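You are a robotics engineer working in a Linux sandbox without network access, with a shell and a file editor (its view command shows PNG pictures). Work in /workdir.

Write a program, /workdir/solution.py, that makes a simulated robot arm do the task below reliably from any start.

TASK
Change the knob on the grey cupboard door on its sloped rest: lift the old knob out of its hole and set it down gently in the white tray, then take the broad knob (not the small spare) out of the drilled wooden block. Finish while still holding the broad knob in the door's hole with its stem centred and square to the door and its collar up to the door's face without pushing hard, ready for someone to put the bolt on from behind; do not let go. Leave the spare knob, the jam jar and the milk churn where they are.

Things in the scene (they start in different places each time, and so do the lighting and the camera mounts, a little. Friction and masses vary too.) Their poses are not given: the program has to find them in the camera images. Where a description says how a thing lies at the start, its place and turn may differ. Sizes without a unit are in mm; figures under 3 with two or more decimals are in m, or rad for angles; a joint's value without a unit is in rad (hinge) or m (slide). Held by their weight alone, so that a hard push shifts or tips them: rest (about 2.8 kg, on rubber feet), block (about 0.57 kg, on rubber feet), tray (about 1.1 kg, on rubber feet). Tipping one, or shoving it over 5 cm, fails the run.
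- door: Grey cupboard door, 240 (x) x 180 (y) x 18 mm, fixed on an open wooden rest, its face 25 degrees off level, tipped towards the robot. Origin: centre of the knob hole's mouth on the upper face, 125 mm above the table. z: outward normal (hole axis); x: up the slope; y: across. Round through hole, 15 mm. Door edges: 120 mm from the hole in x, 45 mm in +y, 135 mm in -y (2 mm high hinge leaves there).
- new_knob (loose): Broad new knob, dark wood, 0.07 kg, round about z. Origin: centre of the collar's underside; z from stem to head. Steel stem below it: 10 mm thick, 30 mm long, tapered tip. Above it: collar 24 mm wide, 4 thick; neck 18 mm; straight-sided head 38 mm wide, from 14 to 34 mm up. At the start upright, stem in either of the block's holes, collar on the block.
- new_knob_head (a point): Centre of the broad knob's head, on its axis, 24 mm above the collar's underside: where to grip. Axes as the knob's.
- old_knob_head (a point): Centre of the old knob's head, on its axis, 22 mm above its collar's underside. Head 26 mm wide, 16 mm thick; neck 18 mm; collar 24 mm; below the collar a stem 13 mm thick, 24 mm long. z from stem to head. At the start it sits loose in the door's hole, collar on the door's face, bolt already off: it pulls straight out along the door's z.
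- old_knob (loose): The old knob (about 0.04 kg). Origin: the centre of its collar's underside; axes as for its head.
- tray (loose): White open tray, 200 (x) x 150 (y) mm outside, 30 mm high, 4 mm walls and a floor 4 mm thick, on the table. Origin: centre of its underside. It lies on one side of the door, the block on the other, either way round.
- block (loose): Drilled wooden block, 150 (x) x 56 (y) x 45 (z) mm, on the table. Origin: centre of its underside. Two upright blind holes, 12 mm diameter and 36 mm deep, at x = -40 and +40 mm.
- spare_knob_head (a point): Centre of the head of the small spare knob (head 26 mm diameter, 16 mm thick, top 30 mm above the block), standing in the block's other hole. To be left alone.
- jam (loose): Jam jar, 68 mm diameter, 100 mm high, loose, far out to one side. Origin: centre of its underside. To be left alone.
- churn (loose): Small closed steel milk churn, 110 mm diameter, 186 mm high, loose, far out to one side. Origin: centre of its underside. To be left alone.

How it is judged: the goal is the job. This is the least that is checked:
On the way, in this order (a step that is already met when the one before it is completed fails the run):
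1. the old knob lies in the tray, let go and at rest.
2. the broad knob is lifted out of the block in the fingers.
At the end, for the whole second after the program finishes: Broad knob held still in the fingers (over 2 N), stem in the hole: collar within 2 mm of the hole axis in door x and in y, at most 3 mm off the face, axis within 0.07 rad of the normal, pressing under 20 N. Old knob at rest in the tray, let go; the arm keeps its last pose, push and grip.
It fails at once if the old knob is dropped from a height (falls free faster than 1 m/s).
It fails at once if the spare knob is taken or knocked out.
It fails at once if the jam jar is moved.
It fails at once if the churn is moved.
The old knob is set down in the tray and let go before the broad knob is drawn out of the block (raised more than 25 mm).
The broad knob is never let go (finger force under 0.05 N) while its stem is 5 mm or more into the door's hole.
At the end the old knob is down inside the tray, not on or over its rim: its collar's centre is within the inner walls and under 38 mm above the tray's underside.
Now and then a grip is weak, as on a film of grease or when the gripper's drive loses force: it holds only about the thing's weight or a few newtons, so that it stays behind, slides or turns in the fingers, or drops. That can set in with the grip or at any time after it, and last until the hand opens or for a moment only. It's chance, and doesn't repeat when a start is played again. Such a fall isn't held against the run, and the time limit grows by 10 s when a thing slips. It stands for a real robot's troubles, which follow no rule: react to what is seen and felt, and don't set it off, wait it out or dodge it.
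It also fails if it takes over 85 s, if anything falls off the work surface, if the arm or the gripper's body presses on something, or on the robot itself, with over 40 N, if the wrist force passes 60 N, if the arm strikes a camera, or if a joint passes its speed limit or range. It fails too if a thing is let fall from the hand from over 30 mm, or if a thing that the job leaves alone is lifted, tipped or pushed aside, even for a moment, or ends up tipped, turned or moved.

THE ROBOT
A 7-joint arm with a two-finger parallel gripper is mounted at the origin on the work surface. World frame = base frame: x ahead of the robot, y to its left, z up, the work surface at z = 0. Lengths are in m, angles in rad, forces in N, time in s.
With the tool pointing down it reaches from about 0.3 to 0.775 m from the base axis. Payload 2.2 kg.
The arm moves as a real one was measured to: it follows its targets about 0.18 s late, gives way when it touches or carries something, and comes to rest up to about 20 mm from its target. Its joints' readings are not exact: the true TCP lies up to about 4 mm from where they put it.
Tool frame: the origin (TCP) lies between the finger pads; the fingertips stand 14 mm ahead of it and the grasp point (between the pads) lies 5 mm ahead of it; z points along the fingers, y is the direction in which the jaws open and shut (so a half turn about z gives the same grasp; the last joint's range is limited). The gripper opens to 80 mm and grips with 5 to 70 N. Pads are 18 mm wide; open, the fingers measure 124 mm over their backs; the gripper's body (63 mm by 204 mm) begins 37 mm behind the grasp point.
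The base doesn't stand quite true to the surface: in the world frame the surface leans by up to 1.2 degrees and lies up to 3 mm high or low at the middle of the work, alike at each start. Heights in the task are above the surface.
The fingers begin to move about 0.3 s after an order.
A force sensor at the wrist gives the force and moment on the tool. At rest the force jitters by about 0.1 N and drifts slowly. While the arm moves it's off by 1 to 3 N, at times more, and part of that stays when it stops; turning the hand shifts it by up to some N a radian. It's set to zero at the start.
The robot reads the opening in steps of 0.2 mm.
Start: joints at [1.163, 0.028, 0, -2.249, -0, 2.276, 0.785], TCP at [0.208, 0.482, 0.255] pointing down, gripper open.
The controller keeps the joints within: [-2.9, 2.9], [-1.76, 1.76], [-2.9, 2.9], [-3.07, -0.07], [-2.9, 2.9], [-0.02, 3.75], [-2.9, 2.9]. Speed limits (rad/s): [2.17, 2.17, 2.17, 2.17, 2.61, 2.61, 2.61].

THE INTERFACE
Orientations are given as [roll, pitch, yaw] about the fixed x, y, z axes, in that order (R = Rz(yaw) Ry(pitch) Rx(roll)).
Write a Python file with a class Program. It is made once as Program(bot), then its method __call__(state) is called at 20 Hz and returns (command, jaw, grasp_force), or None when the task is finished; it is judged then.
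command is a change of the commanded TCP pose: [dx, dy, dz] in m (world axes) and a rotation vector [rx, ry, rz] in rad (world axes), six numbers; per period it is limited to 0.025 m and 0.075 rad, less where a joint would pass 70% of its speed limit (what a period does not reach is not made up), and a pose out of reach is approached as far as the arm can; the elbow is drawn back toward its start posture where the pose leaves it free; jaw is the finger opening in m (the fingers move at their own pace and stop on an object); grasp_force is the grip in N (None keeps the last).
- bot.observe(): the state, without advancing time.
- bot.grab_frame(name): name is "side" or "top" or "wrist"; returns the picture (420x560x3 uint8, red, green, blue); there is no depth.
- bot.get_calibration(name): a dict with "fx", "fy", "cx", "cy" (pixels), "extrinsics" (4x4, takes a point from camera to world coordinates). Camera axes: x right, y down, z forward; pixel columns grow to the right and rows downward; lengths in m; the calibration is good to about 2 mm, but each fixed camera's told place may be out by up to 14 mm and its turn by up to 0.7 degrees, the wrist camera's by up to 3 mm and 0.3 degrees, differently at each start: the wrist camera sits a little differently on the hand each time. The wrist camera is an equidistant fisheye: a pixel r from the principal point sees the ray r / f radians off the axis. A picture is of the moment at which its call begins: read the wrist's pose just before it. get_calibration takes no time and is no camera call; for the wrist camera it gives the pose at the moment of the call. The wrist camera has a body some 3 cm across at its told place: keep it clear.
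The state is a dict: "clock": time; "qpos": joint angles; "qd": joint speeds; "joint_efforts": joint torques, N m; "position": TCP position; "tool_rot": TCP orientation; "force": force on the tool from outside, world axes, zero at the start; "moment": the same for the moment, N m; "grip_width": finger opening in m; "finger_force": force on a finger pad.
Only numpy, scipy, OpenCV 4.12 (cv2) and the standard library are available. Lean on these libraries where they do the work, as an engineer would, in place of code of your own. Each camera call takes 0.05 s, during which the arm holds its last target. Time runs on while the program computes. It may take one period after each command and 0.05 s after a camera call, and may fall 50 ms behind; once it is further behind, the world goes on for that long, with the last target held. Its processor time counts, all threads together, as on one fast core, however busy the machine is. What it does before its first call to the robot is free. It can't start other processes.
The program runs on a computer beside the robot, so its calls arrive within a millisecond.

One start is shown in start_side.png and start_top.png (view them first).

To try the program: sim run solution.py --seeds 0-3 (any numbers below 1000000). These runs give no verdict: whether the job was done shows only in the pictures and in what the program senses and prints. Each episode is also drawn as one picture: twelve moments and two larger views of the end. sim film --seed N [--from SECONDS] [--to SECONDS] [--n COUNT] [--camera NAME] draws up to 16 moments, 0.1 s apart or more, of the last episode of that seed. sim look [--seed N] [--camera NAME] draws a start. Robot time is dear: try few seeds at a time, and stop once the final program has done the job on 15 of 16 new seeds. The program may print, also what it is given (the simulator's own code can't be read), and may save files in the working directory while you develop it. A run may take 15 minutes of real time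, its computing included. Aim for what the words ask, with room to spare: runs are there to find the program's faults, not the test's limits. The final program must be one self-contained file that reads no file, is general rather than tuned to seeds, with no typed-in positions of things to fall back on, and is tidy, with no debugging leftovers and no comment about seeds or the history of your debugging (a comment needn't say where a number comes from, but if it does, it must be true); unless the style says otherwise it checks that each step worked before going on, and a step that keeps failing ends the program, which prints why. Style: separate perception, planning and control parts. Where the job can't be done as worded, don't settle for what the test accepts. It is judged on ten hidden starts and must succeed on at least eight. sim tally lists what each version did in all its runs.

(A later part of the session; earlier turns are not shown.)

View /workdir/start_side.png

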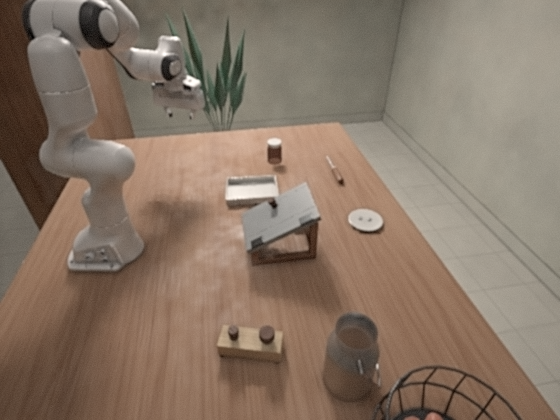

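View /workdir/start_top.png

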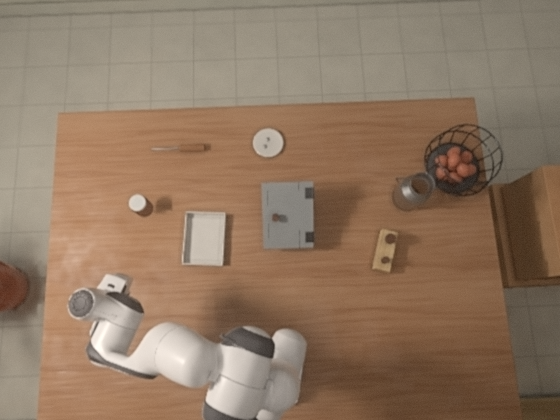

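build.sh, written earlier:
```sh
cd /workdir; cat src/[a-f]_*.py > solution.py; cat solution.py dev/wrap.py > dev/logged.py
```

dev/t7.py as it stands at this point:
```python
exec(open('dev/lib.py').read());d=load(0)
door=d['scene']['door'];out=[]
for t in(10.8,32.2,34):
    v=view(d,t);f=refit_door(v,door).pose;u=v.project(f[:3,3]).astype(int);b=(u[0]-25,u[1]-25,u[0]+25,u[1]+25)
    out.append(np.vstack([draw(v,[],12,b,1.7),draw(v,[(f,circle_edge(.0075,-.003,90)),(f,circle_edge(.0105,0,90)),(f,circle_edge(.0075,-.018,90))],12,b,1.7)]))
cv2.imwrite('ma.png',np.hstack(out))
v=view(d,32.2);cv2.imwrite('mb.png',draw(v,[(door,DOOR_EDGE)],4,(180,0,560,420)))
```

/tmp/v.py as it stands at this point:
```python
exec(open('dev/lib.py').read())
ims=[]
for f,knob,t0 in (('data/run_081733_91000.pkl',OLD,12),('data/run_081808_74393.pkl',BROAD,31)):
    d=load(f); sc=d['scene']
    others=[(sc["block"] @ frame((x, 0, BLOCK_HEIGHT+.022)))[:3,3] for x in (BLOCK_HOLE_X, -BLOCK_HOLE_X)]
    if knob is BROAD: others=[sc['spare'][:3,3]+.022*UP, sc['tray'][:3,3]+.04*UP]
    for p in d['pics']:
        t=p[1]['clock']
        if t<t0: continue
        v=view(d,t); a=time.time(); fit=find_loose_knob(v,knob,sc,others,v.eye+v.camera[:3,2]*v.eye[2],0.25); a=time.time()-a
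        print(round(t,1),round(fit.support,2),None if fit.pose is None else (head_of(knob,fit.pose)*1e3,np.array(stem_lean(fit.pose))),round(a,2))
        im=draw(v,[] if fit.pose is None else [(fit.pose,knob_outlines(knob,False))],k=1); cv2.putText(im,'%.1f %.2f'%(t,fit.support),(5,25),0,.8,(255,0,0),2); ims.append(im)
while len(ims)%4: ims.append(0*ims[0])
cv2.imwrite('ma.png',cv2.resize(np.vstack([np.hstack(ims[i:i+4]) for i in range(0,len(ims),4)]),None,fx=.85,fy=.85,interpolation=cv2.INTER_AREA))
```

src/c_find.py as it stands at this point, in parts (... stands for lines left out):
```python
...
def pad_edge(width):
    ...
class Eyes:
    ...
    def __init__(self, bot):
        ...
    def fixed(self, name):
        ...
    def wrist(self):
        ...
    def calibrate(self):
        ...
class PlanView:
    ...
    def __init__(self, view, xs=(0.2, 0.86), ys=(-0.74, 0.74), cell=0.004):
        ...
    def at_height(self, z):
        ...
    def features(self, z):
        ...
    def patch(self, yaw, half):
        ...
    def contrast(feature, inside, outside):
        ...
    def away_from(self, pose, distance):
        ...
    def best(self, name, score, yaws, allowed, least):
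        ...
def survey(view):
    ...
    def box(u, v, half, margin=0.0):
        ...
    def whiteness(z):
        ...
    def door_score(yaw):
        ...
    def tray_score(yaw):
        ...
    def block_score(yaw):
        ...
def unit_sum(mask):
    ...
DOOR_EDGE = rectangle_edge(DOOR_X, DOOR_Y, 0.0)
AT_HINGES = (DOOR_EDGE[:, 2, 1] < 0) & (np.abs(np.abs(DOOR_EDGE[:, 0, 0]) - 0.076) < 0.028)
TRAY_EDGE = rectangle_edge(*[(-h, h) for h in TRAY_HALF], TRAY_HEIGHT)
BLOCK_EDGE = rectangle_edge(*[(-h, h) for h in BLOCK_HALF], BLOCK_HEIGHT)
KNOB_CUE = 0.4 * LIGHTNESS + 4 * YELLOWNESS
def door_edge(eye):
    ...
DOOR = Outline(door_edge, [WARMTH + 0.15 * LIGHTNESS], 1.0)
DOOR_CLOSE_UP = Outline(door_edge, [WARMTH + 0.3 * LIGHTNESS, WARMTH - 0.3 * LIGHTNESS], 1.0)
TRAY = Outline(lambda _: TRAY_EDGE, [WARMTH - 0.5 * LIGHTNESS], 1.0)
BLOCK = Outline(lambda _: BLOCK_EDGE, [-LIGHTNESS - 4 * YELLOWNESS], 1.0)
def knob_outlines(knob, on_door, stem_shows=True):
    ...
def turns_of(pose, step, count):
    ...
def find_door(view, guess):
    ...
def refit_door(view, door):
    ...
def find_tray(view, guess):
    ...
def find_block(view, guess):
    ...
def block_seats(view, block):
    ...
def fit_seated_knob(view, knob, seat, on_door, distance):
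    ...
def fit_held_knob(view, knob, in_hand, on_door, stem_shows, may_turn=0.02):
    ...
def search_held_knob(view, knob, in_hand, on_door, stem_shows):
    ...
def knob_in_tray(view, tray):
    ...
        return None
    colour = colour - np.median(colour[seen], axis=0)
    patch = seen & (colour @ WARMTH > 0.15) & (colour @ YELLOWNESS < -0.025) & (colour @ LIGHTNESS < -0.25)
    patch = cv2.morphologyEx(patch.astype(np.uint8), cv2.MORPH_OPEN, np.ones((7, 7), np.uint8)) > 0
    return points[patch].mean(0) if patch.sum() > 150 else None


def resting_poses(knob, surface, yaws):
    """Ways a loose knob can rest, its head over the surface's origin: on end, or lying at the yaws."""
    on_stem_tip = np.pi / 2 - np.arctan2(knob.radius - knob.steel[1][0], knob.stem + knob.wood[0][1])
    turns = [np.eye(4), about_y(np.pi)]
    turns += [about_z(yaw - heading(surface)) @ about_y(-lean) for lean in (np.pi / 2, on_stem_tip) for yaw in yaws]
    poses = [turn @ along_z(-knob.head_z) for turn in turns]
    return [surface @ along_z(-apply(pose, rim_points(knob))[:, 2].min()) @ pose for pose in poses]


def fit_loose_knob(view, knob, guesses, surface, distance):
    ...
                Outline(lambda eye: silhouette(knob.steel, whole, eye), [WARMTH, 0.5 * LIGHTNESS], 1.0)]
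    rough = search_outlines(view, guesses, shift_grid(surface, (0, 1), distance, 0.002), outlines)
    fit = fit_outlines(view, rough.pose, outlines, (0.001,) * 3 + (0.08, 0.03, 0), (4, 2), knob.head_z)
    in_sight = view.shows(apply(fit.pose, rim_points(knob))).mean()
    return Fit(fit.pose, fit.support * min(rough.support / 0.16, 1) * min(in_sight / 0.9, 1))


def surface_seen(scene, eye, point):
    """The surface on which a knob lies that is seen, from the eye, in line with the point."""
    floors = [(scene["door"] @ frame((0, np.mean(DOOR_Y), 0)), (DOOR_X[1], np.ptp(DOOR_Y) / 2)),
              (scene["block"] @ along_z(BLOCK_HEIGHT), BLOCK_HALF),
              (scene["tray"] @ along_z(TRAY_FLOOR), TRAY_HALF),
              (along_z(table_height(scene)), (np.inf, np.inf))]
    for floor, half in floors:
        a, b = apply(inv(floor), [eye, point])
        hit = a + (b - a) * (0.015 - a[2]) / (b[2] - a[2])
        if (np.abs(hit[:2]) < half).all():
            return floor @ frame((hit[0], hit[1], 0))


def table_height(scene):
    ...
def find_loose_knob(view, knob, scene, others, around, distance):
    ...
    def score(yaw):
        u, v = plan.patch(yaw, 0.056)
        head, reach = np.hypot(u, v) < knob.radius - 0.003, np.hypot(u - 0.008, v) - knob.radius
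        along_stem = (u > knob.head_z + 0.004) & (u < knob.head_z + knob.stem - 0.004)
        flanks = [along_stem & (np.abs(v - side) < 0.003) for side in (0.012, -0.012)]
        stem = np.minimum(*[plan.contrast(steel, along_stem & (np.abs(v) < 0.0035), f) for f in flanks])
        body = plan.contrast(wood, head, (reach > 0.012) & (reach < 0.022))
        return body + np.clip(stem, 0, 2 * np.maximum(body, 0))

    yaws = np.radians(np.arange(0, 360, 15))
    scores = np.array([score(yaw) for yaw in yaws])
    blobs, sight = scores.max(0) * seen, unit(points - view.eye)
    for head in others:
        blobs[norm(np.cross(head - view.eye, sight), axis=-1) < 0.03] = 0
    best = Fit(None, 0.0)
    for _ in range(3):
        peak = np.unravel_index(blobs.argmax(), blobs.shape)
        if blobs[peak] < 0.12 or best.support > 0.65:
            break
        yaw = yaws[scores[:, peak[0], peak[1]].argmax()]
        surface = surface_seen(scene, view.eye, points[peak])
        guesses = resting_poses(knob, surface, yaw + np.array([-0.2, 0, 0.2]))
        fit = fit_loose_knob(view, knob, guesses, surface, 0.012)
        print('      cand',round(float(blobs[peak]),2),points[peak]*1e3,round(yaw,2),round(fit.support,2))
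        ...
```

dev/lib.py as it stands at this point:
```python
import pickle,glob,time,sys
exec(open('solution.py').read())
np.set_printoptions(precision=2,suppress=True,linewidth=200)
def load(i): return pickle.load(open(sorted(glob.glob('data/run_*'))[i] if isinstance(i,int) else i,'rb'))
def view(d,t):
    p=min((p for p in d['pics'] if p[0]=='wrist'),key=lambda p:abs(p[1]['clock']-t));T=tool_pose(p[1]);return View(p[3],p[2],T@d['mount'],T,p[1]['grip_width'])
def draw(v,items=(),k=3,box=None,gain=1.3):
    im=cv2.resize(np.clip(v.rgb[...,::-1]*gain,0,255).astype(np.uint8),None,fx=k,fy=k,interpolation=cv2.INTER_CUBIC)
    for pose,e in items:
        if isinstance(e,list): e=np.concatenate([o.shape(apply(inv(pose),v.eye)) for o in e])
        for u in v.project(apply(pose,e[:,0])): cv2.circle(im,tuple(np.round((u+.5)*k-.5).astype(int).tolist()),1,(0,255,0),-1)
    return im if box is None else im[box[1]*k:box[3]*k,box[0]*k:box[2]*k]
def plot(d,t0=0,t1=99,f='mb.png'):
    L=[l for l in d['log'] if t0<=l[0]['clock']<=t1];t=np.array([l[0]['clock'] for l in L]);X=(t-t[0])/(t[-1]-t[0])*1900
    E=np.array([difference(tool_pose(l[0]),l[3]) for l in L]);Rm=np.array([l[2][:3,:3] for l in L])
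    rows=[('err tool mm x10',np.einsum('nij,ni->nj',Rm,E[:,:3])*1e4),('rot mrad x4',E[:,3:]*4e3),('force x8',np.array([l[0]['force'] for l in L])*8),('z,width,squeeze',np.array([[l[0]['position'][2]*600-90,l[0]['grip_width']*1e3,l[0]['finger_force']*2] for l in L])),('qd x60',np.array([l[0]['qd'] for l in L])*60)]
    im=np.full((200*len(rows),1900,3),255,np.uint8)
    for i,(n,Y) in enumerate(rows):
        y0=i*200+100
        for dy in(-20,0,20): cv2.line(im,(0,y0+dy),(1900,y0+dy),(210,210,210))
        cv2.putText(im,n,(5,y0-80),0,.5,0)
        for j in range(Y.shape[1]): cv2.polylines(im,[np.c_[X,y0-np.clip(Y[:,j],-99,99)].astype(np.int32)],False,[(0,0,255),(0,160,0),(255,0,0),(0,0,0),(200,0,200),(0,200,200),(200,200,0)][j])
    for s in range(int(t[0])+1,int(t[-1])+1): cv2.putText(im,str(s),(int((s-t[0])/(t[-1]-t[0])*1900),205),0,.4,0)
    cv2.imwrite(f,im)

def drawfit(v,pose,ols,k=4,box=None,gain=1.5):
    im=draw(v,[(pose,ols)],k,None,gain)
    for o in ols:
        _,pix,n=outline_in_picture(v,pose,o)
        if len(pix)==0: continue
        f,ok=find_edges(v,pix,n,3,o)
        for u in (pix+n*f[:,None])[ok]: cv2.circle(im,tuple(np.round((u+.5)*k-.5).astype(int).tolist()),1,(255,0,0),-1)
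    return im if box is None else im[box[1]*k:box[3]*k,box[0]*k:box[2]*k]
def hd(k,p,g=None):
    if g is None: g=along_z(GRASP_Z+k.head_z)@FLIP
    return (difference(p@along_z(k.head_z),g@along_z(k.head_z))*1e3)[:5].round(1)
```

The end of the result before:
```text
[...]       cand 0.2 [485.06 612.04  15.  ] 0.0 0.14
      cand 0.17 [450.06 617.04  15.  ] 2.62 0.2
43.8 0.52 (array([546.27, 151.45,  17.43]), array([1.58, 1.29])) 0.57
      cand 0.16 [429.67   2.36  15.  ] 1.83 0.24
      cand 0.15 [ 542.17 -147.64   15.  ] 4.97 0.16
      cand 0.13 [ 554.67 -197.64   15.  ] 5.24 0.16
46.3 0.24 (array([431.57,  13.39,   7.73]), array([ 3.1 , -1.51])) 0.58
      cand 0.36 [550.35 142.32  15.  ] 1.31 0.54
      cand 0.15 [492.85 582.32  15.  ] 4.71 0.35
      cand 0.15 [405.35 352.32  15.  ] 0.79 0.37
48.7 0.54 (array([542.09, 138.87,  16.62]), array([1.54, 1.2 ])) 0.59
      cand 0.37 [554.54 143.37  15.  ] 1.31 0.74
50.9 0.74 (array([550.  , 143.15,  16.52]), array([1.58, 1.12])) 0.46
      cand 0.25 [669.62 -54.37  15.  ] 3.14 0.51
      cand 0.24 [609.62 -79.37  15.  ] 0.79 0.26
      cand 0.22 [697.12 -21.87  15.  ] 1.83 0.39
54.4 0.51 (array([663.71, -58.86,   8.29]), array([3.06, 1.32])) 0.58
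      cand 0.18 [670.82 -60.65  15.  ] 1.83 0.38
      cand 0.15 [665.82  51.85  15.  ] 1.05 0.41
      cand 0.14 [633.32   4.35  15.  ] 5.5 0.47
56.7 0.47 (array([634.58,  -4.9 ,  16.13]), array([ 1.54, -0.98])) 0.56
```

```bash
cd /workdir && cat > /tmp/w.py <<'E'
exec(open('dev/lib.py').read())
ims=[]
for f,knob,t,p,yaw in (('data/run_081733_91000.pkl',OLD,15.1,(.675,.243),.1),('data/run_081808_74393.pkl',BROAD,34.2,(.553,.14),1.3),('data/run_081808_74393.pkl',BROAD,38.5,(.546,.146),1.3)):
    d=load(f); sc=d['scene']; v=view(d,t); print(table_height(sc),sc['door'][2,3],sc['tray'][2,3],sc['block'][2,3])
    surface=frame((*p,table_height(sc))); whole=knob.wood+knob.steel
    outlines = [Outline(lambda eye: silhouette(knob.wood, whole, eye), [KNOB_CUE, -0.7 * WARMTH, 0.6 * LIGHTNESS], 1.0),
                Outline(lambda eye: silhouette(knob.steel, whole, eye), [WARMTH, 0.5 * LIGHTNESS], 1.0)]
    G=resting_poses(knob,surface,yaw+np.array([-.2,0,.2])); R=[search_outlines(v,[g],shift_grid(surface,(0,1),.012,.002),outlines) for g in G]
    print(np.array([r.support for r in R])*100)
    row=[]
    for r in (max(R[2:5],key=lambda r:r.support),max(R[5:],key=lambda r:r.support)):
        fit=fit_outlines(v,r.pose,outlines,(0.001,) * 3 + (0.08, 0.03, 0), (4, 2), knob.head_z); print(fit.support,head_of(knob,fit.pose)*1e3,stem_lean(fit.pose))
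        u=v.project(fit.pose[:3,3]).astype(int); x=min(u[0]-60,440)
        row.append(drawfit(v,fit.pose,outlines,5,(x,max(u[1]-60,0),x+120,max(u[1]-60,0)+120),1.2))
    ims.append(np.vstack(row))
cv2.imwrite('ma.png',np.hstack(ims))
E
python3 /tmp/w.py
```

View /workdir/ma.png

```text
-0.001262256971624423 0.12121322908512673 0.0 0.0
[14.21 11.49 12.46 11.03  9.32 13.56 10.67  8.7 ]
0.6632653061224489 [668.16 245.5    9.95] (np.float64(1.5850055749063368), np.float64(-0.028594051806590342))
0.694300518134715 [668.52 245.58  14.25] (np.float64(1.3105497757858222), np.float64(-0.03515144548529313))
-0.002267823065259128 0.12175960389299709 0.0003913224485818042 -0.003954395537356275
[15.59 21.39  9.81 14.14  9.56 13.29 19.5  12.91]
0.5242718446601942 [555.13 145.09  15.46] (np.float64(1.4951189598972032), np.float64(1.3011763423860385))
0.8277777777777777 [555.63 146.58  17.06] (np.float64(1.1760248259324295), np.float64(1.3262990872657408))
-0.002267823065259128 0.12175960389299709 0.0003913224485818042 -0.003954395537356275
[10.7  11.14 13.94 17.62 14.9  16.1  14.63 10.48]
0.5376344086021505 [546.44 151.74  17.5 ] (np.float64(1.57772061121711), np.float64(1.3001904056809943))
0.5123152709359606 [537.18 146.08  18.89] (np.float64(1.2152118519854205), np.float64(1.1125567203722526))
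```

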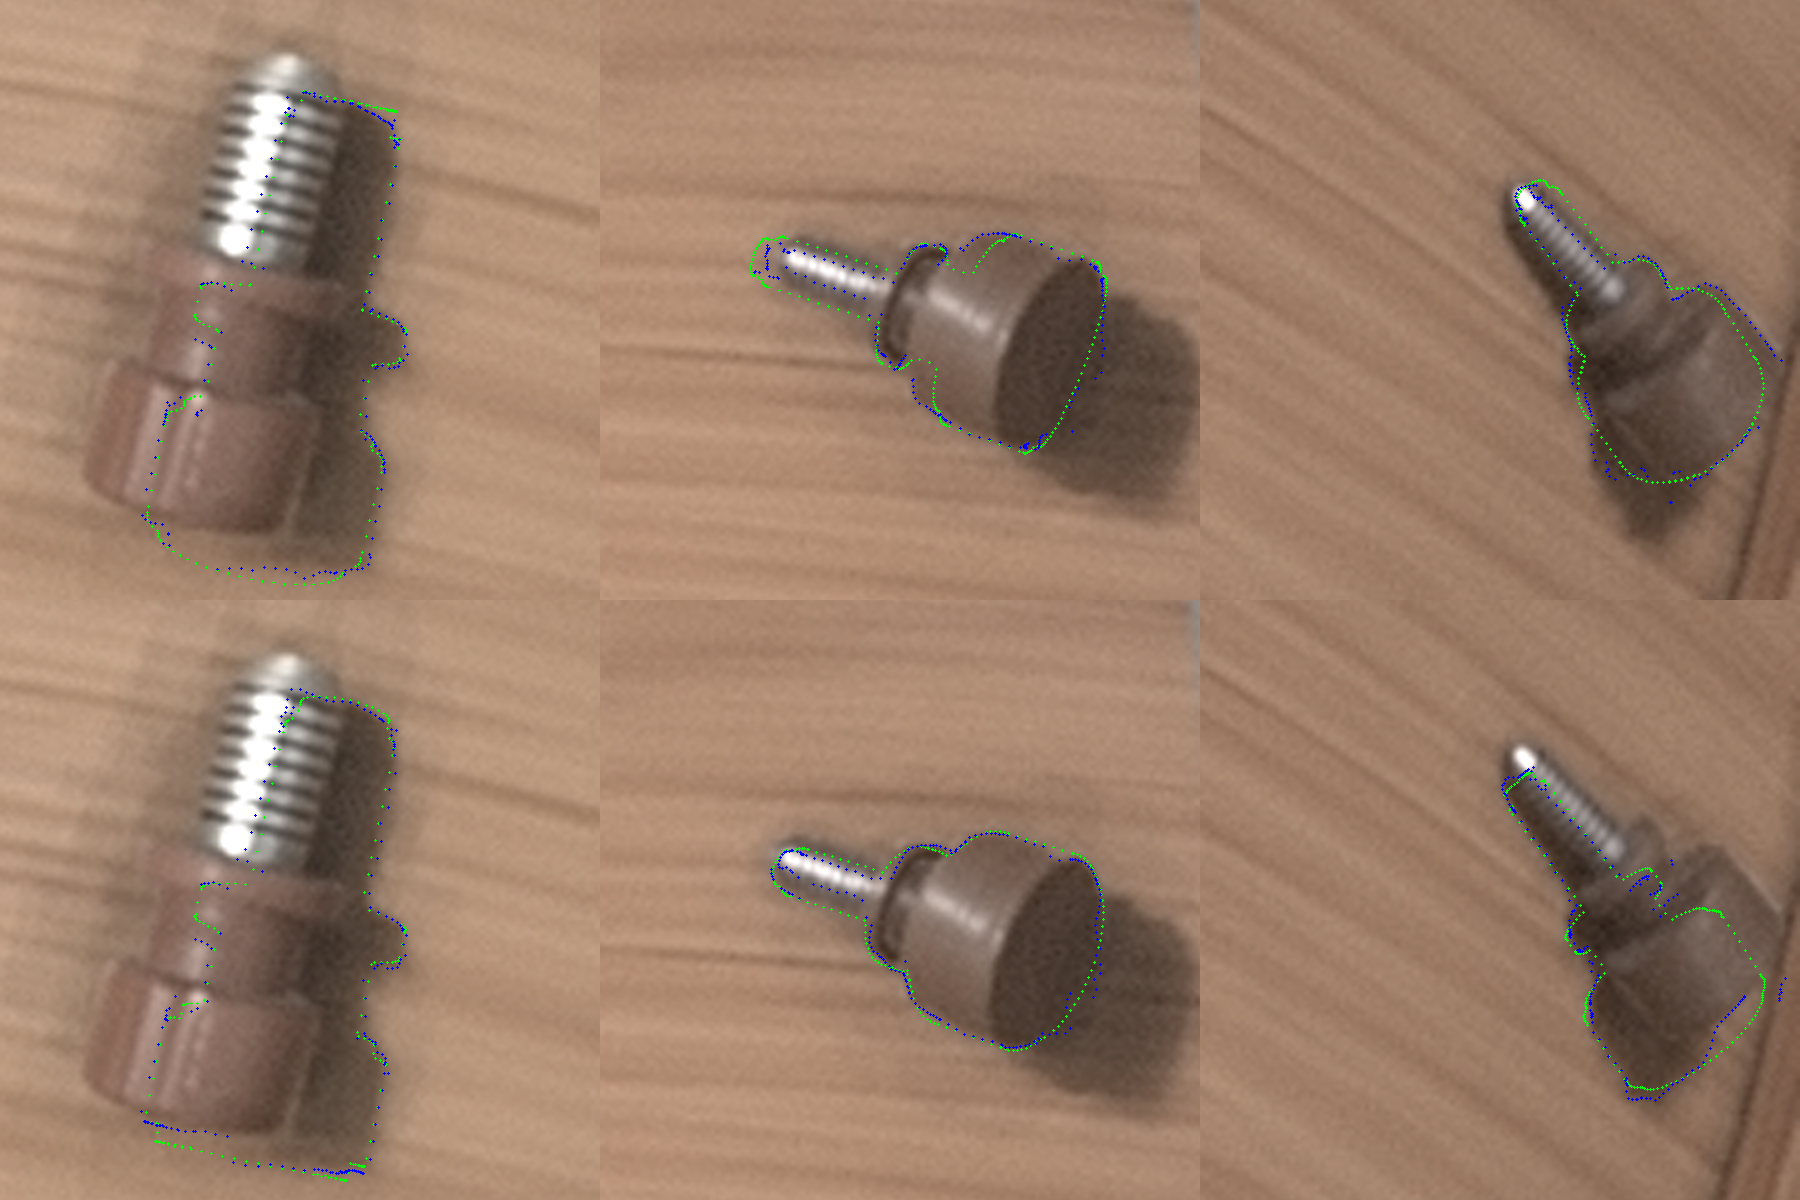

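```bash
cd /workdir && python3 - <<'E'
s=open('src/c_find.py').read()
old=s[s.index('def resting_poses'):s.index('def surface_seen')]
new='''def resting_poses(knob, surface, yaw):
    """Ways a knob can rest with its head over the surface's origin: lying at the yaw, or on end."""
    on_stem_tip = np.pi / 2 - np.arctan2(knob.radius - knob.steel[1][0], knob.stem + knob.wood[0][1])
    leans = (on_stem_tip, np.pi, 0.0) if knob is BROAD else (on_stem_tip, np.pi / 2, np.pi, 0.0)
    poses = [about_z(yaw - heading(surface)) @ about_y(-lean) @ along_z(-knob.head_z) for lean in leans]
    return [surface @ along_z(-apply(pose, rim_points(knob))[:, 2].min()) @ pose for pose in poses]


def fit_loose_knob(view, knob, guesses, distance):
    """The best of the guesses, refined. It goes by hue, as the knob's shadow has the knob's shape."""
    whole, head = knob.wood + knob.steel, head_of(knob, guesses[0])
    around = view.project(circle_edge(knob.radius + 0.012, 0, 24)[:, 0] + head)
    on_wood = np.median(sample(view.log_colour(1.5), around[None]) @ WARMTH) > 0.15
    wood_cues = [0.2 * LIGHTNESS + 5 * YELLOWNESS, -WARMTH]
    outlines = [Outline(lambda eye: silhouette(knob.wood, whole, eye), wood_cues, 0.3),
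                Outline(lambda eye: silhouette(knob.steel, whole, eye),
                        [WARMTH if on_wood else 0.4 * LIGHTNESS], 0.0 if on_wood else 1.0)]
    found = []
    for guess in guesses:
        turns = [frame(head, (0, 0, angle)) @ frame(-head) @ guess for angle in (-0.17, 0, 0.17)]
        rough = search_outlines(view, turns, shift_grid(np.eye(4), (0, 1), distance, 0.002), outlines)
        length = sum(len(outline_in_picture(view, rough.pose, outline)[0]) for outline in outlines)
        found.append((rough.support * np.sqrt(length), rough))
    rough = max(found, key=lambda scored: scored[0])[1]
    fit = fit_outlines(view, rough.pose, outlines, (0.001,) * 3 + (0.05, 0.02, 0), (3, 2), knob.head_z)
    in_sight = view.shows(apply(fit.pose, rim_points(knob))).mean()
    print('         ',on_wood,np.array([f[0] for f in found]),round(rough.support,2),round(fit.support,2),in_sight)
    return Fit(fit.pose, fit.support * min(rough.support / 0.14, 1) * min(in_sight / 0.9, 1))


'''
s=s.replace(old,new)
s=s.replace('''        guesses = resting_poses(knob, surface, yaw + np.array([-0.2, 0, 0.2]))
        fit = fit_loose_knob(view, knob, guesses, surface, 0.012)
''','''        fit = fit_loose_knob(view, knob, resting_poses(knob, surface, yaw), 0.014)
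''')
open('src/c_find.py','w').write(s)
E
sh build.sh;  python3 /tmp/v.py
```

```text
          True [0.56 0.5  0.53 0.35] 0.04 0.14 0.9861111111111112
      cand 0.31 [583.49 462.82  15.  ] 4.19 0.04
          True [1.89 2.13 1.05 0.91] 0.23 0.68 0.5069444444444444
      cand 0.31 [663.49 237.82  15.  ] 0.26 0.38
          True [1.1  1.03 0.74 1.02] 0.09 0.53 1.0
      cand 0.18 [573.49 140.32  15.  ] 4.71 0.36
12.6 0.38 (array([672.72, 244.24,  11.12]), array([ 1.56, -0.01])) 0.63
          True [1.36 1.41 1.05 1.12] 0.11 0.58 1.0
      cand 0.43 [675.   242.95  15.  ] 0.26 0.44
          True [0.39 0.49 0.59 0.23] 0.07 0.31 0.6736111111111112
      cand 0.22 [575.   282.95  15.  ] 5.76 0.11
          True [0.33 0.29 0.25 0.26] 0.03 0.16 0.9027777777777778
      cand 0.22 [612.5  442.95  15.  ] 1.57 0.04
15.1 0.44 (array([672.04, 253.48,   9.61]), array([1.55, 0.01])) 0.64
          True [1.92 2.07 1.1  0.93] 0.22 0.78 0.5069444444444444
      cand 0.31 [662.56 238.03  15.  ] 0.26 0.44
          True [0.43 0.52 0.45 0.32] 0.04 0.18 1.0
      cand 0.31 [585.06 465.53  15.  ] 4.19 0.05
          True [1.11 1.09 0.72 0.99] 0.09 0.5 1.0
      cand 0.19 [572.56 140.53  15.  ] 4.71 0.34
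16.9 0.44 (array([671.83, 244.24,  11.16]), array([ 1.56, -0.01])) 0.61
          True [1.73 1.69 0.97 1.06] 0.13 0.57 1.0
      cand 0.43 [672.51 250.    15.  ] 0.0 0.51
          True [0.47 0.51 0.66 0.27] 0.08 0.44 0.6805555555555556
      cand 0.22 [575.01 282.5   15.  ] 5.76 0.18
          True [0.6  0.56 0.41 0.66] 0.07 0.2 0.5902777777777778
      cand 0.22 [600.01 130.    15.  ] 2.62 0.07
19.0 0.51 (array([671.98, 252.92,  13.46]), array([ 1.38, -0.05])) 0.64
          True [0.48 0.51 0.47 0.36] 0.04 0.2 0.9791666666666666
      cand 0.31 [584.98 465.75  15.  ] 4.19 0.06
          True [1.92 2.08 1.02 0.94] 0.22 0.72 0.4791666666666667
      cand 0.3 [662.48 238.25  15.  ] 0.26 0.38
          True [1.12 1.12 0.73 1.02] 0.1 0.52 1.0
      cand 0.19 [572.48 140.75  15.  ] 4.71 0.36
20.9 0.38 (array([672.41, 244.7 ,  11.17]), array([1.56, 0.04])) 0.65
          True [1.32 1.46 1.04 1.11] 0.11 0.6 1.0
      cand 0.43 [672.76 244.34  15.  ] 0.26 0.46
          True [0.42 0.51 0.63 0.24] 0.07 0.32 0.8055555555555556
      cand 0.22 [575.26 281.84  15.  ] 5.76 0.14
          True [0.5  0.46 0.42 0.69] 0.07 0.29 0.8263888888888888
      cand 0.22 [595.26 129.34  15.  ] 2.62 0.13
22.9 0.46 (array([672.09, 253.11,   9.66]), array([1.55, 0.02])) 0.66
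          True [1.91 2.06 1.02 0.92] 0.22 0.73 0.5069444444444444
      cand 0.31 [662.45 238.23  15.  ] 0.26 0.41
          True [0.57 0.55 0.53 0.29] 0.04 0.22 1.0
      cand 0.3 [584.95 463.23  15.  ] 4.19 0.06
          True [0.76 0.65 0.69 0.68] 0.07 0.23 0.7222222222222222
      cand 0.2 [582.45 428.23  15.  ] 0.79 0.1
24.8 0.41 (array([671.92, 244.04,  11.4 ]), array([1.56, 0.  ])) 0.67
          True [0.62 0.59 0.62 0.57] 0.05 0.2 0.9166666666666666
      cand 0.35 [685.63 233.47  15.  ] 0.26 0.07
          True [1.32 1.15 1.32 1.14] 0.11 0.55 1.0
      cand 0.25 [818.13 218.47  15.  ] 1.31 0.44
          True [1.3  1.23 0.69 0.52] 0.11 0.51 1.0
      cand 0.22 [600.63 270.97  15.  ] 3.14 0.39
27.5 0.44 (array([821.84, 223.11,  14.34]), array([1.36, 1.3 ])) 0.63
          True [0.71 0.93 0.89] 0.09 0.24 1.0
      cand 0.17 [428.54  10.21  15.  ] 1.83 0.16
          True [0.82 0.5  0.63] 0.08 0.22 0.6875
      cand 0.15 [ 548.54 -147.29   15.  ] 4.71 0.1
          True [0.5  0.66 0.59] 0.1 0.0 0.3194444444444444
      cand 0.14 [533.54 125.21  15.  ] 2.09 0.0
32.0 0.16 (array([431.11,   9.65,   7.71]), array([ 3.13, -2.67])) 0.59
          True [1.87 0.84 0.8 ] 0.14 0.91 1.0
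      cand 0.37 [552.95 135.15  15.  ] 1.31 0.89
34.2 0.89 (array([555.65, 146.56,  16.93]), array([1.21, 1.29])) 0.48
          True [0.74 0.8  0.78] 0.08 0.23 1.0
      cand 0.17 [429.16   4.96  15.  ] 1.83 0.13
          True [0.66 0.51 0.58] 0.07 0.26 0.6944444444444444
      cand 0.15 [ 539.16 -150.04   15.  ] 4.97 0.1
          True [0.46 0.43 0.67] 0.05 0.29 1.0
      cand 0.14 [409.16 329.96  15.  ] 4.71 0.11
35.8 0.13 (array([429.48,  13.66,   7.75]), array([3.13, 0.17])) 0.6
          True [1.76 0.79 0.48] 0.12 0.64 1.0
      cand 0.38 [546.45 145.81  15.  ] 1.31 0.56
          True [0.71 0.41 0.55] 0.09 0.46 0.16666666666666666
      cand 0.18 [483.95 605.81  15.  ] 0.0 0.06
          True [0.89 0.97 0.62] 0.08 0.2 1.0
      cand 0.17 [448.95 618.31  15.  ] 2.62 0.11
38.5 0.56 (array([547.9 , 149.4 ,  19.73]), array([1.28, 1.26])) 0.63
          True [0.69 0.85 0.81] 0.09 0.21 1.0
      cand 0.16 [429.61   4.7   15.  ] 1.83 0.13
          True [0.8  0.39 0.56] 0.08 0.26 0.7916666666666666
      cand 0.16 [ 542.11 -147.8    15.  ] 4.97 0.13
          True [0.89 0.91 0.39] 0.08 0.25 0.9791666666666666
      cand 0.13 [ 554.61 -195.3    15.  ] 5.24 0.14
41.0 0.14 (array([ 555.4 , -205.1 ,    8.05]), array([ 3.13, -2.51])) 0.62
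          True [1.56 0.75 0.7 ] 0.11 0.6 1.0
      cand 0.38 [547.56 149.54  15.  ] 1.31 0.47
          True [0.92 0.48 0.42] 0.12 0.52 0.2013888888888889
      cand 0.2 [485.06 612.04  15.  ] 0.0 0.1
          True [0.92 0.95 0.67] 0.08 0.23 1.0
      cand 0.17 [450.06 617.04  15.  ] 2.62 0.13
43.8 0.47 (array([549.5 , 146.17,  17.46]), array([1.27, 1.29])) 0.6
          True [0.73 0.81 0.8 ] 0.08 0.22 1.0
      cand 0.16 [429.67   2.36  15.  ] 1.83 0.13
          True [0.8  0.4  0.58] 0.08 0.25 0.8055555555555556
      cand 0.15 [ 542.17 -147.64   15.  ] 4.97 0.12
          True [0.89 0.85 0.35] 0.07 0.24 1.0
      cand 0.13 [ 554.67 -197.64   15.  ] 5.24 0.13
46.3 0.13 (array([432.28,   8.63,   7.77]), array([ 3.13, -2.48])) 0.61
          True [1.62 0.81 0.53] 0.11 0.64 1.0
      cand 0.36 [550.35 142.32  15.  ] 1.31 0.48
          True [0.93 0.7  1.02] 0.09 0.28 1.0
      cand 0.15 [492.85 582.32  15.  ] 4.71 0.17
          True [0.54 0.64 0.57] 0.06 0.19 1.0
      cand 0.15 [405.35 352.32  15.  ] 0.79 0.08
48.7 0.48 (array([551.85, 145.13,  19.03]), array([1.25, 1.28])) 0.62
          True [1.72 0.82 0.6 ] 0.11 0.71 1.0
      cand 0.37 [554.54 143.37  15.  ] 1.31 0.57
          True [0.63 0.68 0.42] 0.07 0.35 0.7569444444444444
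      cand 0.18 [432.04 360.87  15.  ] 2.36 0.15
          True [0.69 0.65 0.59] 0.05 0.21 1.0
      cand 0.18 [527.04 368.37  15.  ] 3.93 0.08
50.9 0.57 (array([553.28, 149.24,  18.67]), array([1.24, 1.29])) 0.58
          True [1.28 0.81 0.88] 0.08 0.41 1.0
      cand 0.25 [669.62 -54.37  15.  ] 3.14 0.24
          True [0.74 0.65 0.33] 0.06 0.33 1.0
      cand 0.24 [609.62 -79.37  15.  ] 0.79 0.14
          True [1.29 1.03 1.4 ] 0.11 0.32 1.0
      cand 0.22 [697.12 -21.87  15.  ] 1.83 0.25
54.4 0.25 (array([698.48, -17.07,  51.37]), array([ 0.02, -0.57])) 0.56
          True [0.92 0.75 0.68] 0.07 0.38 1.0
      cand 0.18 [670.82 -60.65  15.  ] 1.83 0.2
          True [1.   0.88 0.79] 0.08 0.39 1.0
      cand 0.15 [665.82  51.85  15.  ] 1.05 0.22
          True [0.77 0.5  0.5 ] 0.05 0.27 1.0
      cand 0.14 [633.32   4.35  15.  ] 5.5 0.1
56.7 0.22 (array([668.89,  47.51,  18.36]), array([1.24, 1.02])) 0.6
```

```bash
cd /workdir && cat > /tmp/w.py <<'E'
exec(open('dev/lib.py').read())
ims=[]
for f,knob,t,p,yaw in (('data/run_081733_91000.pkl',OLD,15.1,(.675,.243),.1),('data/run_081733_91000.pkl',OLD,16.9,(.675,.243),.1),('data/run_081808_74393.pkl',BROAD,38.5,(.546,.146),1.3)):
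    d=load(f); sc=d['scene']; v=view(d,t)
    surface=frame((*p,table_height(sc)))
    fit=fit_loose_knob(v,knob,resting_poses(knob,surface,yaw),.014)
    u=v.project(fit.pose[:3,3]).astype(int); x=min(u[0]-60,440); y=max(u[1]-60,0)
    a=draw(v,[(fit.pose,knob_outlines(knob,False))],5,(x,y,x+120,y+120),1.2)
    c=v.log_colour(1.)@(0.2*LIGHTNESS+5*YELLOWNESS); c=np.clip(128+(c-np.median(c))*300,0,255).astype(np.uint8)[y:y+120,x:x+120]
    ims.append(np.vstack([a,cv2.cvtColor(cv2.resize(c,(600,600)),cv2.COLOR_GRAY2BGR)]))
cv2.imwrite('ma.png',np.hstack(ims))
E
python3 /tmp/w.py
```

View /workdir/ma.png

```text
          True [1.81 1.77 1.04 1.13] 0.13 0.68 1.0
          True [2.32 2.4  1.5  1.14] 0.26 0.82 0.5138888888888888
          True [1.57 0.75 0.63] 0.11 0.64 1.0
```

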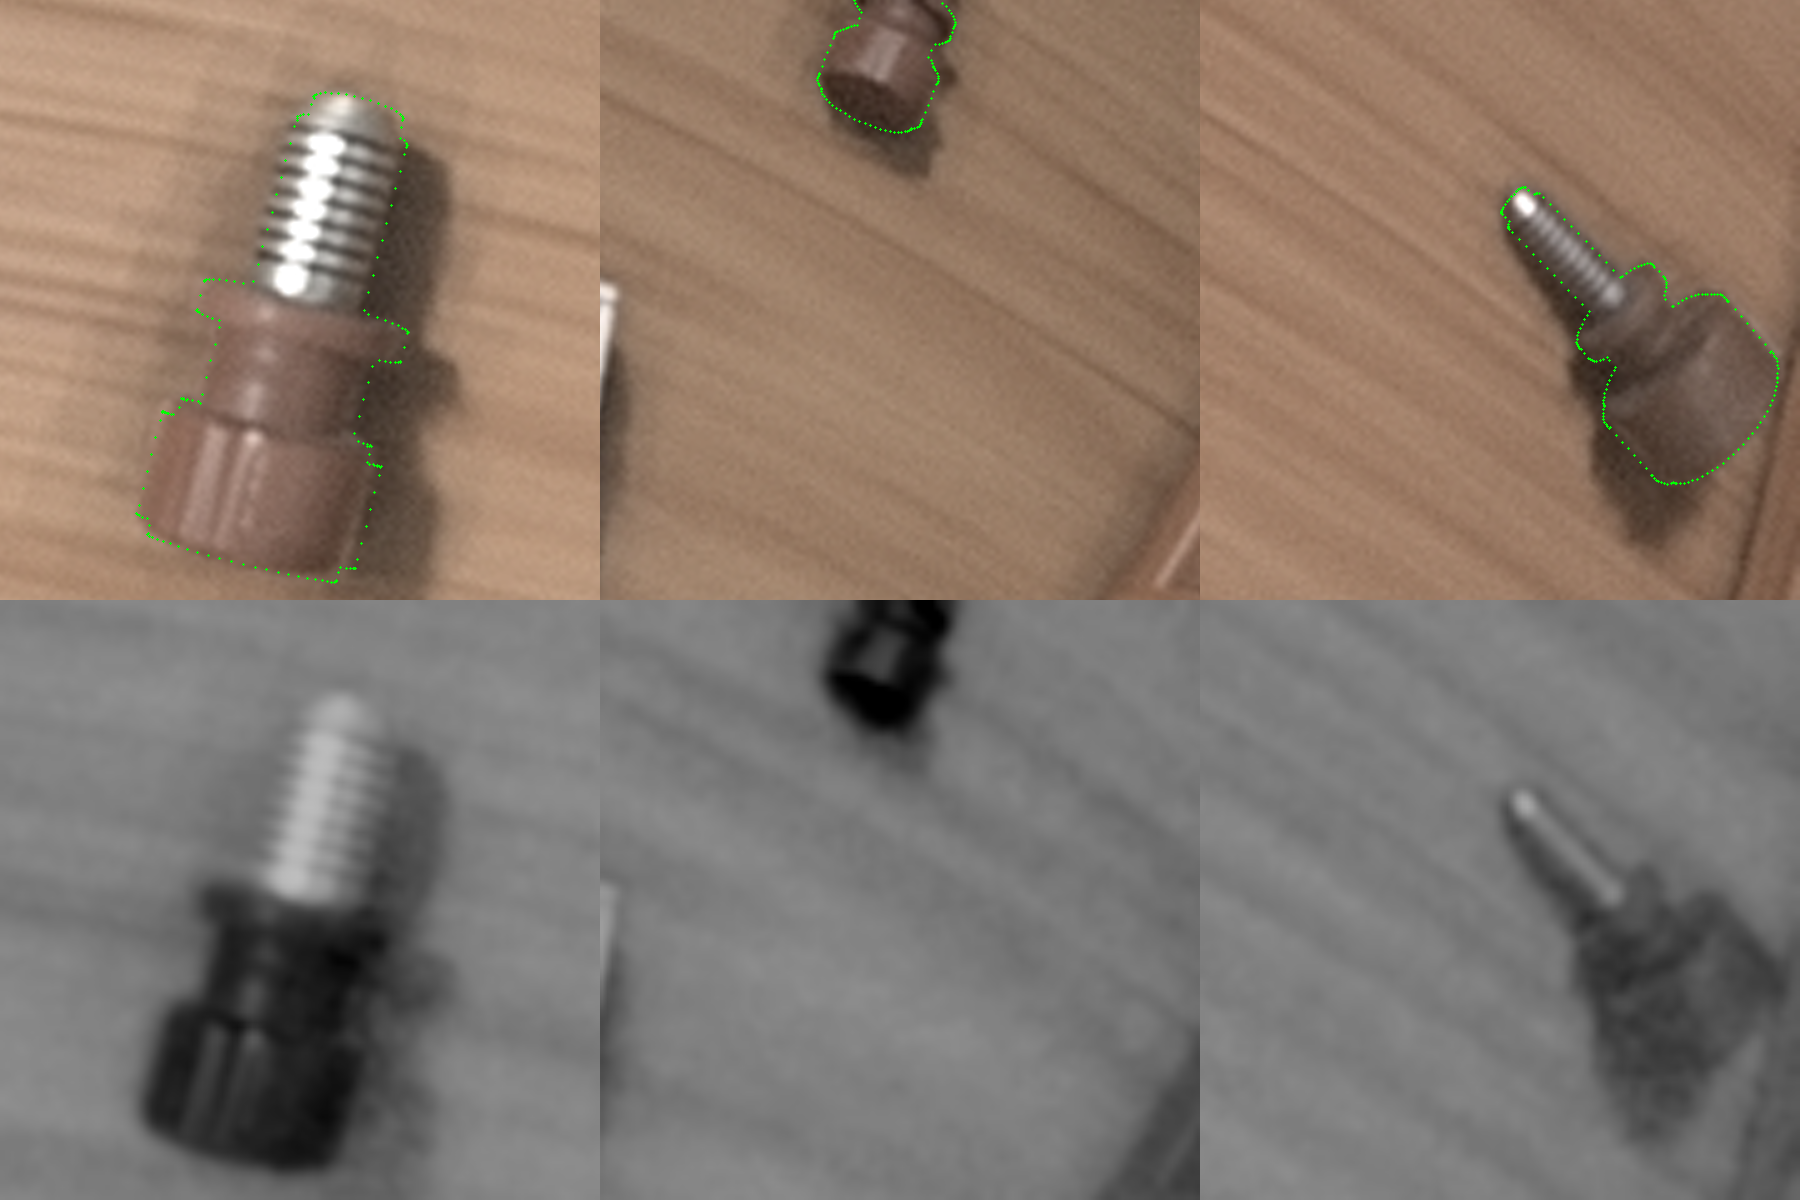

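```bash
cd /workdir && cat > /tmp/w.py <<'E'
exec(open('dev/lib.py').read())
for f in sorted(glob.glob('data/run_*')):
    d=load(f); L=d['log']
    if len(L)<300: continue
    sq=np.array([l[0]['finger_force'] for l in L]); jaw=np.array([l[4] for l in L]); w=np.array([l[0]['grip_width'] for l in L])
    held=np.array([i>25 and (jaw[i-25:i+1]==0).all() and w[i]>.02 for i in range(len(L))])
    print(f,len(L),np.percentile(sq[held],[0,1,50,100]) if held.any() else None)
d=load('data/run_081617_59993.pkl'); D=d['scene']['door']
for l in d['log']:
    st=l[0]
    if st['clock']>41.5 and round(st['clock']*20)%4==0:
        p=inv(D)@tool_pose(st)@d['hand']; print(round(st['clock'],1),p[:3,3]*1e3,D[:3,:3].T@st['force'],D[:3,:3].T@st['moment'])
E
python3 /tmp/w.py
```

```text
data/run_075240_40136.pkl 752 [39.9  39.94 39.97 40.  ]
data/run_080953_47059.pkl 788 [39.96 39.97 39.98 40.  ]
data/run_080953_4889.pkl 783 [39.84 39.85 39.88 40.  ]
data/run_080953_8427.pkl 784 [39.99 39.99 39.99 40.  ]
data/run_081146_63642.pkl 818 [39.96 39.96 39.97 40.  ]
data/run_081146_63649.pkl 803 [39.96 39.97 39.98 40.  ]
data/run_081229_35991.pkl 694 [39.87 39.88 39.88 40.  ]
data/run_081229_94107.pkl 635 [39.97 39.97 39.97 40.  ]
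data/run_081230_25971.pkl 770 [ 3.37 16.11 16.11 40.  ]
data/run_081230_90199.pkl 702 [39.99 39.99 40.   40.01]
data/run_081617_19670.pkl 828 [40. 40. 40. 40.]
data/run_081617_59993.pkl 1042 [ 5.77  5.77 39.91 40.  ]
data/run_081733_91000.pkl 492 [ 0.  0. 40. 40.]
data/run_081808_74393.pkl 1003 [ 0.  0. 40. 40.]
41.6 [-40.77  41.4   70.9 ] [-0.47  1.03 -0.61] [ 0.41  0.44 -0.16]
41.6 [-33.1   32.35  70.71] [-0.34 -0.56 -0.05] [ 0.4   0.48 -0.18]
41.8 [-15.15  11.24  69.96] [-1.07  0.03  0.1 ] [ 0.35  0.54 -0.16]
41.8 [-11.18   6.53  69.64] [-1.51 -0.4   0.01] [ 0.34  0.55 -0.15]
42.0 [-5.51 -0.56 69.03] [-1.77  0.58  0.19] [ 0.39  0.63 -0.17]
42.0 [-4.75 -1.53 69.02] [-1.95  0.85  0.33] [ 0.4   0.65 -0.18]
42.2 [-2.44 -3.41 69.45] [-1.85  1.31  0.51] [ 0.43  0.67 -0.19]
42.2 [-1.57 -3.87 69.64] [-1.32  1.25  0.35] [ 0.42  0.66 -0.19]
42.4 [ 0.32 -5.04 69.75] [-1.41  0.85  0.33] [ 0.42  0.65 -0.18]
42.4 [ 0.6  -5.32 69.61] [-1.33  1.05  0.37] [ 0.43  0.67 -0.19]
42.6 [ 1.13 -5.85 69.05] [-1.35  0.76  0.39] [ 0.42  0.68 -0.19]
42.6 [ 1.27 -5.91 68.76] [-1.48  0.76  0.52] [ 0.41  0.68 -0.19]
42.8 [ 1.61 -5.37 64.89] [-1.53  0.91  1.17] [ 0.41  0.68 -0.19]
42.8 [ 1.82 -4.94 62.09] [-2.14  0.87  1.03] [ 0.41  0.67 -0.19]
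43.0 [ 1.92 -2.94 50.96] [-2.05  0.42  0.57] [ 0.45  0.66 -0.19]
43.0 [ 1.64 -2.27 47.56] [-2.34  0.83  0.32] [ 0.45  0.68 -0.19]
43.2 [ 0.85 -1.15 41.73] [-1.82  0.51 -0.33] [ 0.43  0.68 -0.18]
43.2 [ 0.88 -1.03 41.11] [-1.86  0.54  0.13] [ 0.44  0.67 -0.19]
43.4 [ 1.88 -0.75 41.16] [-1.68  0.52  0.15] [ 0.43  0.68 -0.18]
43.6 [ 2.07 -0.79 40.82] [-1.65  0.28  0.51] [ 0.41  0.67 -0.18]
43.6 [ 1.94 -0.83 40.06] [-1.73  0.09  0.6 ] [ 0.42  0.67 -0.18]
43.8 [ 1.05 -0.66 36.93] [-1.78  0.5   0.38] [ 0.43  0.68 -0.19]
43.8 [ 0.78 -0.6  36.13] [-1.91  0.77  0.67] [ 0.43  0.69 -0.19]
44.0 [ 0.59 -0.47 34.92] [-1.67  0.74  0.48] [ 0.42  0.68 -0.17]
44.0 [ 0.69 -0.43 34.83] [-1.73  0.89  0.41] [ 0.44  0.67 -0.18]
44.2 [ 1.06 -0.32 34.81] [-1.59  0.93  0.52] [ 0.42  0.68 -0.19]
44.2 [ 1.15 -0.35 34.55] [-1.48  0.96  0.68] [ 0.43  0.68 -0.19]
44.4 [ 1.16 -0.47 32.46] [-1.74  0.83  0.57] [ 0.42  0.67 -0.18]
44.4 [ 1.09 -0.49 31.43] [-1.8   0.6   0.81] [ 0.43  0.66 -0.17]
44.6 [ 0.89 -0.52 27.98] [-1.62  0.79  0.97] [ 0.43  0.68 -0.19]
44.6 [ 0.86 -0.51 26.82] [-1.85  0.82  0.8 ] [ 0.42  0.69 -0.19]
44.8 [ 0.42 -0.69 23.45] [-1.59  0.88  0.37] [ 0.41  0.71 -0.19]
44.8 [ 0.45 -0.66 22.39] [-2.03  0.54  0.19] [ 0.37  0.76 -0.2 ]
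45.0 [ 0.43 -0.73 19.2 ] [-1.99  0.48  0.43] [ 0.38  0.78 -0.2 ]
45.0 [ 0.41 -0.71 18.13] [-2.17  0.36  0.53] [ 0.38  0.79 -0.21]
45.2 [ 0.35 -0.66 14.86] [-2.38  0.48  0.47] [ 0.37  0.82 -0.22]
45.2 [ 0.33 -0.64 13.76] [-2.39  0.44  0.6 ] [ 0.37  0.81 -0.22]
45.4 [ 0.28 -0.59 10.43] [-2.27  0.63  0.6 ] [ 0.37  0.86 -0.22]
45.4 [ 0.26 -0.58  9.33] [-2.26  0.29  0.67] [ 0.36  0.87 -0.22]
45.6 [ 0.22 -0.53  6.13] [-2.17  0.3   0.25] [ 0.36  0.86 -0.23]
45.6 [ 0.2  -0.49  5.32] [-2.37  0.36  0.38] [ 0.35  0.86 -0.22]
45.8 [ 0.19 -0.43  4.11] [-2.92  0.06  0.55] [ 0.34  0.9  -0.23]
45.8 [ 0.19 -0.42  4.  ] [-2.78  0.24  0.49] [ 0.33  0.91 -0.24]
46.0 [ 0.19 -0.43  3.94] [-2.87  0.3   0.59] [ 0.33  0.93 -0.24]
46.0 [ 0.18 -0.44  3.91] [-2.82  0.38  0.6 ] [ 0.34  0.91 -0.23]
46.2 [ 0.17 -0.5   3.48] [-2.57  0.6   0.56] [ 0.35  0.91 -0.24]
46.2 [ 0.17 -0.52  3.3 ] [-2.62  0.3   0.56] [ 0.36  0.91 -0.24]
46.4 [ 0.15 -0.45  2.9 ] [-2.58  0.23  0.53] [ 0.34  0.9  -0.25]
46.4 [ 0.15 -0.44  2.83] [-2.64  0.25  0.42] [ 0.32  0.91 -0.22]
46.6 [ 0.15 -0.42  2.53] [-2.59  0.35  0.49] [ 0.32  0.91 -0.24]
46.6 [ 0.14 -0.42  2.29] [-2.28  0.31  0.58] [ 0.32  0.91 -0.24]
46.8 [ 0.14 -0.45  1.15] [-2.43  0.57  0.65] [ 0.35  0.93 -0.24]
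46.8 [ 0.14 -0.47  0.67] [-2.83  0.55  0.62] [ 0.36  0.92 -0.24]
47.0 [ 0.19 -0.39 -0.23] [-4.78  0.12  7.06] [-0.1   1.48 -0.37]
47.0 [ 0.2  -0.39 -0.22] [-4.82  0.18  7.26] [-0.12  1.5  -0.37]
47.2 [ 0.19 -0.37 -0.14] [-3.67  0.17  3.13] [ 0.12  1.23 -0.3 ]
47.2 [ 0.17 -0.38 -0.13] [-3.31  0.17  2.82] [ 0.15  1.13 -0.28]
47.4 [ 0.16 -0.33 -0.13] [-3.17 -0.17  2.62] [ 0.09  1.1  -0.26]
47.4 [ 0.16 -0.32 -0.13] [-3.16 -0.25  2.65] [ 0.08  1.1  -0.26]
47.6 [ 0.16 -0.31 -0.13] [-3.17 -0.3   2.71] [ 0.06  1.1  -0.26]
47.6 [ 0.16 -0.31 -0.13] [-3.22 -0.28  2.62] [ 0.06  1.08 -0.26]
47.8 [ 0.15 -0.31 -0.13] [-3.18 -0.29  2.6 ] [ 0.06  1.09 -0.25]
47.8 [ 0.16 -0.3  -0.12] [-3.17 -0.33  2.61] [ 0.05  1.09 -0.26]
48.0 [ 0.16 -0.31 -0.13] [-3.1  -0.25  2.66] [ 0.05  1.09 -0.26]
48.0 [ 0.15 -0.32 -0.13] [-3.1  -0.23  2.56] [ 0.06  1.08 -0.27]
48.2 [ 0.15 -0.32 -0.13] [-3.16 -0.12  2.55] [ 0.09  1.09 -0.27]
48.2 [ 0.15 -0.32 -0.13] [-3.14 -0.19  2.58] [ 0.08  1.09 -0.26]
48.4 [ 0.16 -0.32 -0.13] [-3.16 -0.13  2.58] [ 0.08  1.07 -0.26]
48.4 [ 0.15 -0.33 -0.13] [-2.99 -0.13  2.51] [ 0.09  1.05 -0.26]
48.6 [-0.05  0.21  0.26] [-3.18 -0.56  0.13] [ 0.15  1.04 -0.26]
48.6 [-0.21  0.49  0.59] [-3.11 -0.28  0.39] [ 0.17  1.05 -0.27]
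48.8 [-0.36  0.72  1.62] [-2.96 -0.31  0.17] [ 0.22  1.06 -0.27]
48.8 [-0.32  0.66  1.98] [-3.28 -0.32  0.16] [ 0.22  1.07 -0.27]
49.0 [-0.2   0.46  3.17] [-3.35 -0.37  0.07] [ 0.21  1.07 -0.26]
49.0 [-0.19  0.43  3.54] [-3.12 -0.17  0.12] [ 0.2   1.07 -0.26]
49.2 [-0.2   0.43  4.38] [-3.2   0.01  0.04] [ 0.21  1.08 -0.28]
49.2 [-0.18  0.34  4.53] [-3.11  0.3   0.2 ] [ 0.25  1.07 -0.28]
49.4 [-0.01  0.06  4.75] [-3.25  0.3   0.24] [ 0.26  1.08 -0.27]
49.4 [-0.    0.04  4.76] [-3.3   0.36  0.09] [ 0.24  1.08 -0.26]
49.6 [-0.01  0.05  4.76] [-3.18  0.31  0.05] [ 0.24  1.07 -0.28]
49.6 [-0.    0.05  4.77] [-3.22  0.29  0.15] [ 0.25  1.07 -0.27]
49.8 [-0.    0.06  4.77] [-3.26  0.3   0.03] [ 0.25  1.07 -0.26]
49.8 [-0.    0.06  4.77] [-3.26  0.38  0.1 ] [ 0.24  1.07 -0.27]
50.0 [-0.   -0.    4.76] [-3.1   0.43  0.21] [ 0.27  1.03 -0.25]
50.0 [ 0.04 -0.03  4.77] [-3.39  0.56  0.49] [ 0.26  1.07 -0.27]
50.2 [ 0.32 -0.43  4.78] [-3.94  0.74  0.34] [ 0.31  1.26 -0.32]
50.2 [ 0.35 -0.43  4.8 ] [-4.13  0.45  0.11] [ 0.32  1.29 -0.34]
50.4 [ 0.43 -0.43  4.83] [-4.87  0.51 -0.25] [ 0.34  1.48 -0.38]
50.4 [ 0.46 -0.44  4.84] [-5.23  0.55 -0.24] [ 0.33  1.54 -0.39]
50.6 [ 0.53 -0.45  4.86] [-5.99  0.63 -0.17] [ 0.33  1.69 -0.42]
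50.6 [ 0.49 -0.42  4.86] [-5.21  0.39 -0.26] [ 0.29  1.54 -0.39]
50.8 [ 0.47 -0.37  4.86] [-4.84 -0.01 -0.24] [ 0.24  1.45 -0.37]
50.8 [ 0.46 -0.36  4.85] [-4.95 -0.05 -0.23] [ 0.22  1.44 -0.35]
51.0 [ 0.4  -0.28  4.85] [-4.56 -0.44 -0.17] [ 0.15  1.37 -0.34]
51.0 [ 0.38 -0.25  4.87] [-4.47 -0.39 -0.22] [ 0.15  1.35 -0.34]
51.2 [ 0.33 -0.24  4.89] [-4.36 -0.28 -0.09] [ 0.17  1.29 -0.33]
51.2 [ 0.31 -0.23  4.92] [-4.28 -0.34 -0.05] [ 0.19  1.26 -0.32]
51.4 [ 0.25 -0.3   5.14] [-3.71  0.04 -0.1 ] [ 0.23  1.17 -0.3 ]
51.4 [ 0.21 -0.31  5.24] [-3.59 -0.03 -0.07] [ 0.23  1.13 -0.29]
51.6 [ 0.05 -0.17  5.66] [-3.11 -0.25  0.21] [ 0.21  0.99 -0.24]
51.6 [-0.06 -0.06  5.8 ] [-3.12 -0.05  0.39] [ 0.23  0.94 -0.23]
51.8 [-0.61  0.53  6.19] [-2.26  0.3   0.31] [ 0.31  0.81 -0.2 ]
51.8 [-0.86  0.77  6.28] [-1.97  0.    0.25] [ 0.27  0.74 -0.19]
52.0 [-0.55  0.57  6.37] [-3.21  0.3   0.09] [ 0.25  1.03 -0.25]
52.0 [-0.44  0.28  6.34] [-2.91  0.43  0.28] [ 0.33  0.91 -0.22]
52.2 [-0.22 -0.01  6.3 ] [-2.79  0.67  0.19] [ 0.32  0.93 -0.24]
52.2 [-0.15 -0.08  6.26] [-2.8   0.57  0.36] [ 0.3   0.94 -0.25]
52.4 [ 0.06 -0.25  6.01] [-2.85  0.3   0.34] [ 0.25  0.98 -0.24]
52.4 [ 0.09 -0.26  5.9 ] [-2.78  0.42  0.45] [ 0.24  0.97 -0.25]
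52.6 [ 0.07 -0.08  5.54] [-3.1   0.17  0.36] [ 0.16  0.98 -0.26]
52.6 [-0.03  0.15  5.43] [-3.17 -0.01  0.05] [ 0.13  0.99 -0.25]
52.8 [-0.49  1.05  5.12] [-3.21 -0.77  0.62] [-0.01  1.02 -0.25]
52.8 [-0.46  1.01  5.07] [-3.23 -0.77  0.62] [ 0.03  1.04 -0.27]
53.0 [-0.45  1.14  5.05] [-3.27 -1.24  0.47] [-0.11  1.03 -0.27]
53.0 [-0.44  1.2   5.05] [-3.21 -1.52  0.7 ] [-0.17  1.04 -0.28]
53.2 [-0.44  1.33  5.05] [-3.48 -1.95  0.88] [-0.25  1.08 -0.27]
53.2 [-0.43  1.32  5.05] [-3.44 -1.93  0.89] [-0.28  1.1  -0.29]
53.4 [-0.43  1.21  4.99] [-3.26 -1.57  1.04] [-0.18  1.06 -0.26]
53.4 [-0.44  1.17  4.96] [-3.44 -1.5   1.02] [-0.15  1.08 -0.26]
53.6 [-0.45  1.02  4.88] [-3.53 -1.07  1.  ] [-0.02  1.09 -0.27]
53.6 [-0.45  1.    4.87] [-3.45 -0.92  1.04] [-0.01  1.1  -0.27]
53.8 [-0.44  0.94  4.85] [-3.56 -0.59  0.64] [ 0.07  1.1  -0.27]
53.8 [-0.41  0.84  4.84] [-3.56 -0.29  0.62] [ 0.14  1.11 -0.27]
54.0 [-0.29  0.47  4.77] [-3.46  0.32  0.63] [ 0.25  1.09 -0.26]
54.0 [-0.19  0.26  4.75] [-3.44  0.39  0.58] [ 0.27  1.07 -0.26]
54.2 [ 0.17 -0.6   4.69] [-3.09  0.57  0.64] [ 0.38  1.   -0.25]
```

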